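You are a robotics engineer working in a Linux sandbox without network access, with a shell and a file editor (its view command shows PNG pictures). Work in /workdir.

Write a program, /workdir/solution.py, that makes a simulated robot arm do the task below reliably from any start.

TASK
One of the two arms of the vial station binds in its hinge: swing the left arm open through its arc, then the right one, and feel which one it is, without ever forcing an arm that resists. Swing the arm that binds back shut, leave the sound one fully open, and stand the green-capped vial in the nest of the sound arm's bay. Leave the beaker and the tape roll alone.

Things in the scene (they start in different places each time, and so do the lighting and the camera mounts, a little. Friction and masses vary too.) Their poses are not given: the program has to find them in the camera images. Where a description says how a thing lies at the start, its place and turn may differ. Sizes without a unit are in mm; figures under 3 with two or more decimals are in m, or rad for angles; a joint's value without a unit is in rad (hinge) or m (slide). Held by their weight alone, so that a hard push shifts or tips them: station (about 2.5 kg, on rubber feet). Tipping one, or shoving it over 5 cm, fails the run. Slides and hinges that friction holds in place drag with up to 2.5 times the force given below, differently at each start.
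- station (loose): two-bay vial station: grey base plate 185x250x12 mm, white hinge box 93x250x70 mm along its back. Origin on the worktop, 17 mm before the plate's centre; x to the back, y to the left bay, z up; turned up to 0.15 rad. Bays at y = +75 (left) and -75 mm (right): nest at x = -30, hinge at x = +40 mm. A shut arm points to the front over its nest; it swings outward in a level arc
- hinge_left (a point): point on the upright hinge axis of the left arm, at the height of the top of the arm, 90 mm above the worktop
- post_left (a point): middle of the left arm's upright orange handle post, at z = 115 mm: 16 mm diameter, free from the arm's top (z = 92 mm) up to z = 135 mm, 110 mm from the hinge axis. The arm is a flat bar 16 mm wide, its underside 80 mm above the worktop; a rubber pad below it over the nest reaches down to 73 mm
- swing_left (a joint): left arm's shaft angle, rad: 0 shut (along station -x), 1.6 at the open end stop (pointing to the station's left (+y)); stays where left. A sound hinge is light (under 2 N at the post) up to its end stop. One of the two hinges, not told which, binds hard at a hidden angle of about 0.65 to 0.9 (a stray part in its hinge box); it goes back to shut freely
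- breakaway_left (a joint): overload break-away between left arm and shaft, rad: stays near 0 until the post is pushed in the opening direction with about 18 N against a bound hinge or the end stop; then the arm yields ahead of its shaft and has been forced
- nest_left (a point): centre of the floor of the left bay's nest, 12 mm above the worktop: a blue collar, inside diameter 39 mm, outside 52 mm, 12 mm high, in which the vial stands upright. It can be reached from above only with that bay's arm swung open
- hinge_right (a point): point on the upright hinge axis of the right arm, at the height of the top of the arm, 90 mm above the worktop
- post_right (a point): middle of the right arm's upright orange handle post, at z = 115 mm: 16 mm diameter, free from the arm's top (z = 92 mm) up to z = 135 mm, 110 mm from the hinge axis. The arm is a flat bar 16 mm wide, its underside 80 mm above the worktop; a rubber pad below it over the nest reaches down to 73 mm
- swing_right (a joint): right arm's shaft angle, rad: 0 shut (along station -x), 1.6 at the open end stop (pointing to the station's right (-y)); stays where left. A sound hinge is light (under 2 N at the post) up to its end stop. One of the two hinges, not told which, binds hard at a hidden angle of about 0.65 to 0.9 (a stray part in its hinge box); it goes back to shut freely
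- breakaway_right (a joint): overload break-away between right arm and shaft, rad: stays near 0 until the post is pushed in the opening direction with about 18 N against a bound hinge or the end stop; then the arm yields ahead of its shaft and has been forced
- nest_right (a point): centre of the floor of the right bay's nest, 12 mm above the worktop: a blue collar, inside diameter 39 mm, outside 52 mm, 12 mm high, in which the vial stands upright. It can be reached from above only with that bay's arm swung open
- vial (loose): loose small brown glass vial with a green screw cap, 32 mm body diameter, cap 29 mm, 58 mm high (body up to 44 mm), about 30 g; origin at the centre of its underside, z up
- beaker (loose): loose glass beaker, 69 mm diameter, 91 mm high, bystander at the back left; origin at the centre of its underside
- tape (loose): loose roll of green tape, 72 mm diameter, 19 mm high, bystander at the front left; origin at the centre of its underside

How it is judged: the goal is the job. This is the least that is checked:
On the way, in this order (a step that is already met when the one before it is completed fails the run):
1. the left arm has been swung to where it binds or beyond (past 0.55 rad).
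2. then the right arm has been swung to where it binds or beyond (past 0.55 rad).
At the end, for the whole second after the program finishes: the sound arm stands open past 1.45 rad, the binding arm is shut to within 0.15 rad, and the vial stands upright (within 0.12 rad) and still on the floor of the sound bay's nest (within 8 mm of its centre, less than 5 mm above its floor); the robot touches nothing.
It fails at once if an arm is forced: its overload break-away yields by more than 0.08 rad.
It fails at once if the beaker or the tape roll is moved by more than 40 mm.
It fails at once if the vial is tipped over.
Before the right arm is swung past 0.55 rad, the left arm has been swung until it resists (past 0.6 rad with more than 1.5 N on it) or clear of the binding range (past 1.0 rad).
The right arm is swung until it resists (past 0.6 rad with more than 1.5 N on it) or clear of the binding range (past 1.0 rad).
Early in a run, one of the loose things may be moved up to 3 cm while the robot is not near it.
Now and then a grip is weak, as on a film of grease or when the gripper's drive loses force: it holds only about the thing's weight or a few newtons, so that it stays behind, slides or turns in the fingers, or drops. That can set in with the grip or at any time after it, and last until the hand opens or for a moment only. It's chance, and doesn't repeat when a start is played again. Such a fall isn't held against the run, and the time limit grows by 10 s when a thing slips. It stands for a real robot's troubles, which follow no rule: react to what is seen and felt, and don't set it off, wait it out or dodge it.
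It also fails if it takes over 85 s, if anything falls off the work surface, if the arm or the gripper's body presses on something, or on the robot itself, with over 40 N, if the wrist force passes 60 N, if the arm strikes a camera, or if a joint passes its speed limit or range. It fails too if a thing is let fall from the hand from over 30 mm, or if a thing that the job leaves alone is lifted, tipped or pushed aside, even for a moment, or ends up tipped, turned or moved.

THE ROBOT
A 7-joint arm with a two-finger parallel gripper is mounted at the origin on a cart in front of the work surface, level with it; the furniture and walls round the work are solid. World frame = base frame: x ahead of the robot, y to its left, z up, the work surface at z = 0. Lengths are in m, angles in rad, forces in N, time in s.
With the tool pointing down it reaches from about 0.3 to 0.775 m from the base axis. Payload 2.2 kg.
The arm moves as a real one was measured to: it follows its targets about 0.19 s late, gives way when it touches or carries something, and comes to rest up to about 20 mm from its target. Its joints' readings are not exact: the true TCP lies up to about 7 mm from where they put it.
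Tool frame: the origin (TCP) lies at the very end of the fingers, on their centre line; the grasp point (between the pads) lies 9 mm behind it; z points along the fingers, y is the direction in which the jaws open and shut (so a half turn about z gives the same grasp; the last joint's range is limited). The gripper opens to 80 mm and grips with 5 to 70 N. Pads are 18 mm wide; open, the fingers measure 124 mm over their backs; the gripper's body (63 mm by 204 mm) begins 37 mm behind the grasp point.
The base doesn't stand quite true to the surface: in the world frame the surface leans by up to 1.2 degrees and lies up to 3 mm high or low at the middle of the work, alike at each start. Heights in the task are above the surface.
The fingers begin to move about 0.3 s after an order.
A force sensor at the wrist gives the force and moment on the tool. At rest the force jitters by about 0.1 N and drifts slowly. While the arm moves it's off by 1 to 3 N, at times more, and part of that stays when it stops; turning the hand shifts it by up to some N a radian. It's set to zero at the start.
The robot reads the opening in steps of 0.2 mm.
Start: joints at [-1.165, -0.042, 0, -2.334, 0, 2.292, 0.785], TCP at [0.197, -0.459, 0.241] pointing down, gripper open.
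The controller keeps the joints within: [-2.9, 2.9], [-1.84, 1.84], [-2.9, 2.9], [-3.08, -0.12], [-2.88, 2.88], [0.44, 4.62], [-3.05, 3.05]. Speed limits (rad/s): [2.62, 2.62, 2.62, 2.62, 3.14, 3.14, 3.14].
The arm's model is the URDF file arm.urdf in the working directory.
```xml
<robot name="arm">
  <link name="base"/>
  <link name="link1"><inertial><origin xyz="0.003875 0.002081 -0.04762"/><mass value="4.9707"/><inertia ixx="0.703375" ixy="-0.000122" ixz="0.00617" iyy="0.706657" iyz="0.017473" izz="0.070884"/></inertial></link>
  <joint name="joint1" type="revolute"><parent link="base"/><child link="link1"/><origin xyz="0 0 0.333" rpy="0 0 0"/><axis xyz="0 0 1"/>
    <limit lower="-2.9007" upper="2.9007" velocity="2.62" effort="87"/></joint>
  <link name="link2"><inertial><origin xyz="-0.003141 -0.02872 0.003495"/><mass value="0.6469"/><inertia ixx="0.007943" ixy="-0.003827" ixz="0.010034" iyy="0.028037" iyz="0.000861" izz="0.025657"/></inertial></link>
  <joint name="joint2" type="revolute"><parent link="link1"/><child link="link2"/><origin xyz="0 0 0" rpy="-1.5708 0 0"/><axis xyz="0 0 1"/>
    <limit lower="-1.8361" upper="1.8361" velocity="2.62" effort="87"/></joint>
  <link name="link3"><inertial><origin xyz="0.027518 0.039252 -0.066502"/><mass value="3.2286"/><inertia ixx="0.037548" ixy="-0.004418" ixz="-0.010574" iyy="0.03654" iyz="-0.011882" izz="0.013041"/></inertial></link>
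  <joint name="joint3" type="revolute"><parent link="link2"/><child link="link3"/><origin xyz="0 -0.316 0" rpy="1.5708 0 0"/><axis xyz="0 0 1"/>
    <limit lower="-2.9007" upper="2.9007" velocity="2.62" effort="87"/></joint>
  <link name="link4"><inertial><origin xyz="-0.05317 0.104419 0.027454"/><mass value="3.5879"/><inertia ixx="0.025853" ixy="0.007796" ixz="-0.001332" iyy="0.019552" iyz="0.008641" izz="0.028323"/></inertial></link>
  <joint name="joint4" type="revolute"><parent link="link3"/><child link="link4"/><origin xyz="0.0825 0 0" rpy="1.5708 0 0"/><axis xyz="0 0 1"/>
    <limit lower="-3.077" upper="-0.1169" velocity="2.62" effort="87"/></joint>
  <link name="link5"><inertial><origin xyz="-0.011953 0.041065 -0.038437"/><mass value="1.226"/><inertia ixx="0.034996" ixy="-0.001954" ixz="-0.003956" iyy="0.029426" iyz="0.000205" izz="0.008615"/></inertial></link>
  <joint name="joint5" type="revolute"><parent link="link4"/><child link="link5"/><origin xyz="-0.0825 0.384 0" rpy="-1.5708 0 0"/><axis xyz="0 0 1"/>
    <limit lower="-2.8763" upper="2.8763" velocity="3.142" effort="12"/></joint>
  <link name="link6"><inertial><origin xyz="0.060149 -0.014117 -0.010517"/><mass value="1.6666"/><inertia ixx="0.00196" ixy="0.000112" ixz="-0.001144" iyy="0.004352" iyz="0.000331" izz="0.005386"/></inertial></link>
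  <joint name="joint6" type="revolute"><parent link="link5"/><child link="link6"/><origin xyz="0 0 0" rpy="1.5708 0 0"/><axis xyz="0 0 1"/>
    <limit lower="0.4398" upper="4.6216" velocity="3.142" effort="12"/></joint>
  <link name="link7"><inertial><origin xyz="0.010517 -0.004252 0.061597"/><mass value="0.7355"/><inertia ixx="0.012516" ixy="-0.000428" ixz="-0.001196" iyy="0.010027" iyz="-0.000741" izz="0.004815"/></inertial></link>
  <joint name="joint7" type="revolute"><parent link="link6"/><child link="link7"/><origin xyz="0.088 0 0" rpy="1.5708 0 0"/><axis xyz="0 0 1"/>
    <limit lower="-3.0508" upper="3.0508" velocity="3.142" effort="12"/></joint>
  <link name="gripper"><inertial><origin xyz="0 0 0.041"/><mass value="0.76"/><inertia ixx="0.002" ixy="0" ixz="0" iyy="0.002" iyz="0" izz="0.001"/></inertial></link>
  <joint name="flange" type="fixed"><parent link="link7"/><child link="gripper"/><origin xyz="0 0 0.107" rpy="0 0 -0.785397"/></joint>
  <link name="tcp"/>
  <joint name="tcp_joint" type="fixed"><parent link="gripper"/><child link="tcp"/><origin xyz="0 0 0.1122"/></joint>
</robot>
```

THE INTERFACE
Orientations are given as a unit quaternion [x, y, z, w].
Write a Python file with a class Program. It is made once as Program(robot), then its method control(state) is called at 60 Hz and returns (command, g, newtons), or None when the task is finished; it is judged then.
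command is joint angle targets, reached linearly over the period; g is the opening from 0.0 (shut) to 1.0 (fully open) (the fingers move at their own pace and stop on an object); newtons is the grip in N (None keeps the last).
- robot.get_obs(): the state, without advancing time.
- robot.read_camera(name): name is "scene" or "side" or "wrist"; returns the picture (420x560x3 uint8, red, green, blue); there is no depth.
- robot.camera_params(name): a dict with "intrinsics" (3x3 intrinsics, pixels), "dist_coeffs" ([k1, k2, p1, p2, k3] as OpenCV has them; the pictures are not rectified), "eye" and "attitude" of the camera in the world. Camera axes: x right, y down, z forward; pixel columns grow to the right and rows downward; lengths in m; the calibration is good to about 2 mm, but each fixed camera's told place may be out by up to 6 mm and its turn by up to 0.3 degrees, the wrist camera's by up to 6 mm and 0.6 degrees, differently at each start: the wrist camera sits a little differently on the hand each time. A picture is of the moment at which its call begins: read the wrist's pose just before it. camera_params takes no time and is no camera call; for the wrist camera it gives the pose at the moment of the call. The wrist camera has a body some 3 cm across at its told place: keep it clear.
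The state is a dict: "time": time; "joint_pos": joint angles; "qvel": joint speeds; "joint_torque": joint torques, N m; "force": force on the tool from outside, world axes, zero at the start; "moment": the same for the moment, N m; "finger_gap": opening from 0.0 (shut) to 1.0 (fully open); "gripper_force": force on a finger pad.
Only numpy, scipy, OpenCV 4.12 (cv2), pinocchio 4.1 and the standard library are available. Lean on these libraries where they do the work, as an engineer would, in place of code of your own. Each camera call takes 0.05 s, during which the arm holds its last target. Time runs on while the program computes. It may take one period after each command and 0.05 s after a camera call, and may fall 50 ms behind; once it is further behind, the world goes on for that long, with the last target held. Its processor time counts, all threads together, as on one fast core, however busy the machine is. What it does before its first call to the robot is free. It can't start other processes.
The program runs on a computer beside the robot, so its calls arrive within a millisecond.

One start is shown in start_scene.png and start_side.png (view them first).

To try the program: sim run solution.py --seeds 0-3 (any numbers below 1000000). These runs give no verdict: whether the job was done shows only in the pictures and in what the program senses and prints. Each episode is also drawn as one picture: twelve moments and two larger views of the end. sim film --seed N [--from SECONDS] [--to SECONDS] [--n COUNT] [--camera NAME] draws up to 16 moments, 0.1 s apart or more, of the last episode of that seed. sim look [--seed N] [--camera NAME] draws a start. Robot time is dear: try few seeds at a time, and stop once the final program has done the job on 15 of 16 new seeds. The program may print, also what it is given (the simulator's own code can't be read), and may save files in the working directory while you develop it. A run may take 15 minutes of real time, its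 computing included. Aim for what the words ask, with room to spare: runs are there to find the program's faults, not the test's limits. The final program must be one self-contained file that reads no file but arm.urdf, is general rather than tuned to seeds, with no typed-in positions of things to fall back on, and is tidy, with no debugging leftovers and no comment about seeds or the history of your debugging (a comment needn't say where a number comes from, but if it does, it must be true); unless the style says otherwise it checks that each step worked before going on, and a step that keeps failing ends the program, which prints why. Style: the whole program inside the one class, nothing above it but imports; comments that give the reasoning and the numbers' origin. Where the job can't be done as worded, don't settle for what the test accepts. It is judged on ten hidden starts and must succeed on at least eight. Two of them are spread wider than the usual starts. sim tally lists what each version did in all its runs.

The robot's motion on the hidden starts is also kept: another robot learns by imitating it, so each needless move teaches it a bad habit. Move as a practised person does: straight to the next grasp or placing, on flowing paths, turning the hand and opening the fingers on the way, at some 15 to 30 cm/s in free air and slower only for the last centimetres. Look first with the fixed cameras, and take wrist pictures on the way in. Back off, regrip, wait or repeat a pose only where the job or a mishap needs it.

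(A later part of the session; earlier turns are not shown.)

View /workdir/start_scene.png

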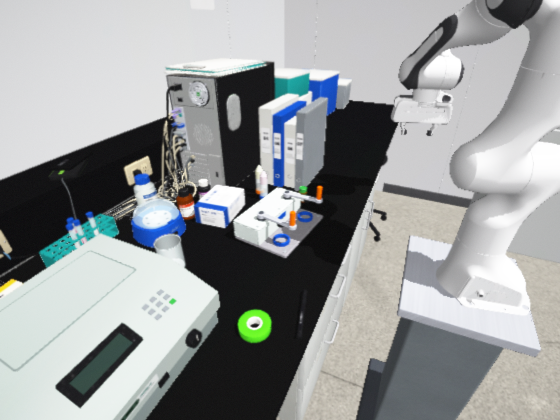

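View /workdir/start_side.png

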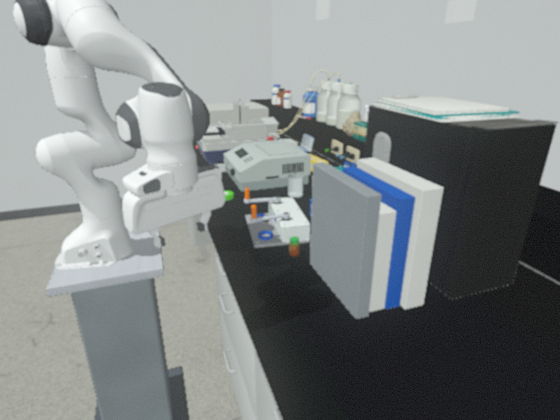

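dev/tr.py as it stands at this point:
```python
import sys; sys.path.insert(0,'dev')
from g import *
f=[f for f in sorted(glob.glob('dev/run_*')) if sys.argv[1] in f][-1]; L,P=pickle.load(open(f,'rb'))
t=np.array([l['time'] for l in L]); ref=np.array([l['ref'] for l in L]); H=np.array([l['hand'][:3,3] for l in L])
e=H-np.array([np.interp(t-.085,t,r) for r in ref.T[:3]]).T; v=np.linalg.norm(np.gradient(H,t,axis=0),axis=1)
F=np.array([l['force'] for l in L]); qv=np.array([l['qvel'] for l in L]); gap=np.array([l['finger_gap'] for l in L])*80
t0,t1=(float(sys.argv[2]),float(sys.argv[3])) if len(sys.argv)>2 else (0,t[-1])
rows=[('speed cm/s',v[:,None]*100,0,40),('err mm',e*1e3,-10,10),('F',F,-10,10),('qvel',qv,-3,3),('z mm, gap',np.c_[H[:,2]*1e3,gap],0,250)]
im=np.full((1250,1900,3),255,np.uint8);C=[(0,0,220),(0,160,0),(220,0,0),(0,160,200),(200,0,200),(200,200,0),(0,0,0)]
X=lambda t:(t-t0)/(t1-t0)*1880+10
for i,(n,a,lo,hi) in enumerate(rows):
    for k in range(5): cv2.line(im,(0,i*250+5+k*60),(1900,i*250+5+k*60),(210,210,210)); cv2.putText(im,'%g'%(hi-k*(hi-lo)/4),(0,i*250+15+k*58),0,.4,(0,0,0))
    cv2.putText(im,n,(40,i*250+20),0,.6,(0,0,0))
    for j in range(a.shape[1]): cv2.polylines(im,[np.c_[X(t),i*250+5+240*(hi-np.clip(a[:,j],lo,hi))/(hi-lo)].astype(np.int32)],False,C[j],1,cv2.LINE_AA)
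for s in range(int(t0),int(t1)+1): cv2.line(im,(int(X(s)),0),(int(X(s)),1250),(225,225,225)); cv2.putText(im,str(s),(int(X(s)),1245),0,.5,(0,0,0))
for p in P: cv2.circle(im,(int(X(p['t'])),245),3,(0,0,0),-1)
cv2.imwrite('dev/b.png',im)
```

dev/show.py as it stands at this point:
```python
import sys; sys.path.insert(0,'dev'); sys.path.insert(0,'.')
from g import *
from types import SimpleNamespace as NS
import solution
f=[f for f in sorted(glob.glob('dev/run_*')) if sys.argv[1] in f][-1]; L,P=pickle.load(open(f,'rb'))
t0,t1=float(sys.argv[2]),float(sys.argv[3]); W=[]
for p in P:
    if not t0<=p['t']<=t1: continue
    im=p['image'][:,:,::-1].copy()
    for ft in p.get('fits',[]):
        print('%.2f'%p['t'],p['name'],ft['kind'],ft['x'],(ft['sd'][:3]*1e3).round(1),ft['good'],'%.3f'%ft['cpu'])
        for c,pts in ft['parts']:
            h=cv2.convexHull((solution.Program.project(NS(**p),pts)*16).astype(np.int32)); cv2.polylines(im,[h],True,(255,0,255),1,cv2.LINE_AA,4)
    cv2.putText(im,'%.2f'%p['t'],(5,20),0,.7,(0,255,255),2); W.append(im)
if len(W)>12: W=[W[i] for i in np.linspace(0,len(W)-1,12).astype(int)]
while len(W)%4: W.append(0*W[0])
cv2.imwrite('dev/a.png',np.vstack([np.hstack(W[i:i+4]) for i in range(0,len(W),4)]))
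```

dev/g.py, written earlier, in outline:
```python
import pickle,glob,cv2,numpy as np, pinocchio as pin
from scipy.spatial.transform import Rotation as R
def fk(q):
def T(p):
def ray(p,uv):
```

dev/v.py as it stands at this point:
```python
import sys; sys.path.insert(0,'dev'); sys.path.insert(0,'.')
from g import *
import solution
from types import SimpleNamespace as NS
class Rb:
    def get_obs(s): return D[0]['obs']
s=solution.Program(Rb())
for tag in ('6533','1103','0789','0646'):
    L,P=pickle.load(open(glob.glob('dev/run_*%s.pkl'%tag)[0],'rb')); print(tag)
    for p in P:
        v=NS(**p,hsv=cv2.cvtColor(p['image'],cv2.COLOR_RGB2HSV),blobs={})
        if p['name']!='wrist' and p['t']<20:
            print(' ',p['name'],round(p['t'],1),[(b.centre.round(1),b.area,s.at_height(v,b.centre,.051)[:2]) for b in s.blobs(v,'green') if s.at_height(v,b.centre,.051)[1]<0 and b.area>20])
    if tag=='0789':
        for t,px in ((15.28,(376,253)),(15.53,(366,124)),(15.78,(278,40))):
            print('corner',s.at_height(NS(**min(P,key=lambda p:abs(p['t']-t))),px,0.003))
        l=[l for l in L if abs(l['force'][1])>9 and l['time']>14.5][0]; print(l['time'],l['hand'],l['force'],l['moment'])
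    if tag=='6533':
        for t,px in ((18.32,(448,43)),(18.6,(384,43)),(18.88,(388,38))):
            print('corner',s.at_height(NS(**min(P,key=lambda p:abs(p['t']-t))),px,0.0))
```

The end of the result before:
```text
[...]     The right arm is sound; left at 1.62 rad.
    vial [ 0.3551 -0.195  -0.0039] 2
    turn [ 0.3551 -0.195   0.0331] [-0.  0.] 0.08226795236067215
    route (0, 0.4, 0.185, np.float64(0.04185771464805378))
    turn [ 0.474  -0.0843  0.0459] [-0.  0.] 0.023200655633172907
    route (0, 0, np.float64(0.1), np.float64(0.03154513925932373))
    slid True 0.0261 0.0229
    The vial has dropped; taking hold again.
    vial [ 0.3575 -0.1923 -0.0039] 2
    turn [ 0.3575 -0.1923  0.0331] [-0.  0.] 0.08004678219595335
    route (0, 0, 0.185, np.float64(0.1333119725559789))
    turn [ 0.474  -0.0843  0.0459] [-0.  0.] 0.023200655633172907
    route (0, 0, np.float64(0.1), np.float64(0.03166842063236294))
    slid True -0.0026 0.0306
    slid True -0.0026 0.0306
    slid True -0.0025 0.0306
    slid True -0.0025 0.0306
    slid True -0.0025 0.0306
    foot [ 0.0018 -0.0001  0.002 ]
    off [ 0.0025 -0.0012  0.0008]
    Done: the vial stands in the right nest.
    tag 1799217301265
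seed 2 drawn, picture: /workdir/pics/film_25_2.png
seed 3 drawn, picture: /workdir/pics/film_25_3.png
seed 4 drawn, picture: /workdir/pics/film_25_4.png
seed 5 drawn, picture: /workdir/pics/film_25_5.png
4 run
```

```bash
cd /workdir; python3 dev/tr.py 1477 3 10; python3 dev/show.py 1477 2 10.5 | cut -c1-170; cat > dev/v.py <<'E'
import sys; sys.path.insert(0,'dev')
from g import *
L,P=pickle.load(open(glob.glob('dev/run_*1265.pkl')[0],'rb'))
for l in L[::3]:
    if 16.6<l['time']<18.8: print('%.2f'%l['time'],l['hand'][:3,3],'%.1f'%(l['finger_gap']*80),'%.1f'%l['gripper_force'],l['force'].round(1))
E
python3 dev/v.py
```

View /workdir/dev/b.png

View /workdir/dev/a.png

```text
2.35 wrist station_parts [ 0.5072  0.1547 -0.0018  0.0056 -0.0222 -0.1161  0.0755  0.0344] [0.3 0.6 0.8] {1, 2, 3} 0.059
2.62 wrist station_parts [ 0.5078  0.1546 -0.0018  0.0025 -0.0229 -0.1154  0.0755  0.0425] [0.2 0.3 0.5] {1, 2, 3} 0.020
2.88 wrist station_parts [ 0.5085  0.1545 -0.0013  0.0017 -0.0217 -0.116   0.0898  0.0519] [0.2 0.2 0.4] {0, 1, 2, 3} 0.024
3.15 wrist station_parts [ 0.5091  0.1541 -0.001  -0.0002 -0.0214 -0.117   0.0861  0.0571] [0.2 0.2 0.4] {0, 1, 2, 3} 0.024
3.42 wrist station_parts [ 0.5094  0.1544 -0.001  -0.003  -0.0201 -0.1172  0.0819  0.0645] [0.2 0.2 0.4] {0, 1, 2, 3} 0.027
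9.20 wrist station_parts [ 0.5216  0.1541 -0.0076 -0.0041 -0.0235 -0.1206  1.6722  0.0663] [0.2 0.1 0.3] {0, 2} 0.032
9.92 wrist station_parts [ 0.5205  0.1543 -0.0058 -0.0147 -0.0238 -0.139   1.661   0.0697] [0.3 0.2 0.4] {0, 2} 0.031
10.17 wrist station_parts [ 0.518   0.1539 -0.0026 -0.0273 -0.0277 -0.1576  1.6513  0.0738] [0.2 0.2 0.2] {0, 1, 2, 3} 0.052
10.42 wrist station_parts [ 0.5175  0.1538 -0.002  -0.0272 -0.0286 -0.1639  1.6476  0.0772] [0.2 0.2 0.3] {1, 2, 3} 0.020
16.65 [ 0.3539 -0.194   0.1366] 53.9 0.0 [-1.1 -1.2  0.8]
16.75 [ 0.3539 -0.1941  0.1165] 53.9 0.0 [-0.6 -1.1  0.4]
16.80 [ 0.3531 -0.1936  0.1068] 53.9 0.0 [-2.7 -0.4  0.3]
16.85 [ 0.3527 -0.1933  0.0979] 53.9 0.0 [-0.9 -1.1 -0.5]
16.90 [ 0.3529 -0.1932  0.0892] 53.9 0.0 [-0.4 -1.2 -0.2]
16.95 [ 0.3531 -0.193   0.0805] 53.9 0.0 [-0.7 -1.4  0.4]
17.00 [ 0.3534 -0.1926  0.072 ] 53.9 0.0 [ 0.4 -0.4  1.3]
17.05 [ 0.3535 -0.192   0.0639] 53.9 0.0 [-0.2 -0.8  0.4]
17.10 [ 0.3537 -0.1915  0.0565] 53.9 0.0 [ 0.2 -0.8 -0.4]
17.15 [ 0.3539 -0.1913  0.05  ] 53.9 0.0 [ 0.4 -1.2 -0.1]
17.20 [ 0.354  -0.1913  0.0446] 53.9 0.0 [-0.1 -1.4 -1.2]
17.25 [ 0.3541 -0.1914  0.0404] 53.9 0.0 [ 0. -1.  0.]
17.30 [ 0.3541 -0.1914  0.0376] 53.9 0.0 [-0.2 -1.2  0.3]
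17.35 [ 0.3541 -0.1914  0.036 ] 53.9 0.0 [-0.5 -1.1 -0.3]
17.40 [ 0.354  -0.1913  0.0354] 53.9 0.0 [-1.1 -0.7 -0.7]
17.45 [ 0.3541 -0.1914  0.0356] 53.9 0.0 [-1.  -0.8 -0.2]
17.50 [ 0.3545 -0.1916  0.0361] 52.8 0.0 [-0.7 -0.8  0.2]
17.55 [ 0.3547 -0.1917  0.0365] 49.4 0.0 [-0.6 -1.1  0.5]
17.60 [ 0.3548 -0.1917  0.0366] 44.9 0.0 [-0.6 -1.1 -0.2]
17.65 [ 0.3547 -0.1917  0.0366] 40.1 0.0 [-0.9 -1.  -0.3]
17.70 [ 0.3546 -0.1916  0.0365] 35.2 0.0 [-0.6 -1.  -0.3]
17.75 [ 0.3545 -0.1916  0.0365] 30.8 30.1 [-0.7 -0.7  0.7]
17.80 [ 0.3545 -0.1916  0.0365] 30.8 30.0 [-0.6 -1.   0.3]
17.85 [ 0.3545 -0.1916  0.0365] 30.8 30.0 [-0.6 -1.   0.7]
17.90 [ 0.3545 -0.1916  0.0365] 30.8 30.0 [-0.7 -1.   0.5]
17.95 [ 0.3545 -0.1916  0.0365] 30.8 16.8 [-0.5 -1.2  0. ]
18.00 [ 0.3546 -0.1916  0.0366] 31.1 4.4 [-0.5 -1.  -0.7]
18.05 [ 0.3545 -0.1916  0.0372] 31.1 3.5 [-0.2 -0.7 -0.6]
18.15 [ 0.354  -0.1913  0.0415] 31.1 3.4 [-1.1 -1.2 -0.8]
18.20 [ 0.354  -0.1913  0.0457] 31.1 3.4 [-0.9 -1.1 -0.1]
18.25 [ 0.3542 -0.1914  0.0511] 30.6 3.4 [-1.3 -0.9 -1.9]
18.30 [ 0.3548 -0.191   0.0578] 29.1 3.3 [-2.3 -1.  -1.8]
18.40 [ 0.359  -0.1878  0.0743] 22.9 0.0 [-1.2 -2.3  0.6]
18.45 [ 0.3627 -0.1842  0.0826] 12.7 0.0 [-0.1 -2.4  0.8]
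18.50 [ 0.367  -0.1796  0.0899] 4.7 0.0 [-0.8 -3.4  0.5]
18.55 [ 0.3726 -0.1734  0.0959] 1.7 0.0 [ 0.4 -1.  -0.7]
18.60 [ 0.3787 -0.1669  0.1007] 0.6 0.0 [ 0.8 -0.1  0.5]
18.65 [ 0.384  -0.1615  0.1039] 0.4 0.0 [0.1 0.2 0.9]
18.70 [ 0.3875 -0.1583  0.1051] 0.4 0.0 [1.2 1.1 0.6]
18.75 [ 0.3885 -0.1576  0.1047] 1.5 0.0 [0.7 0.  0.5]
```

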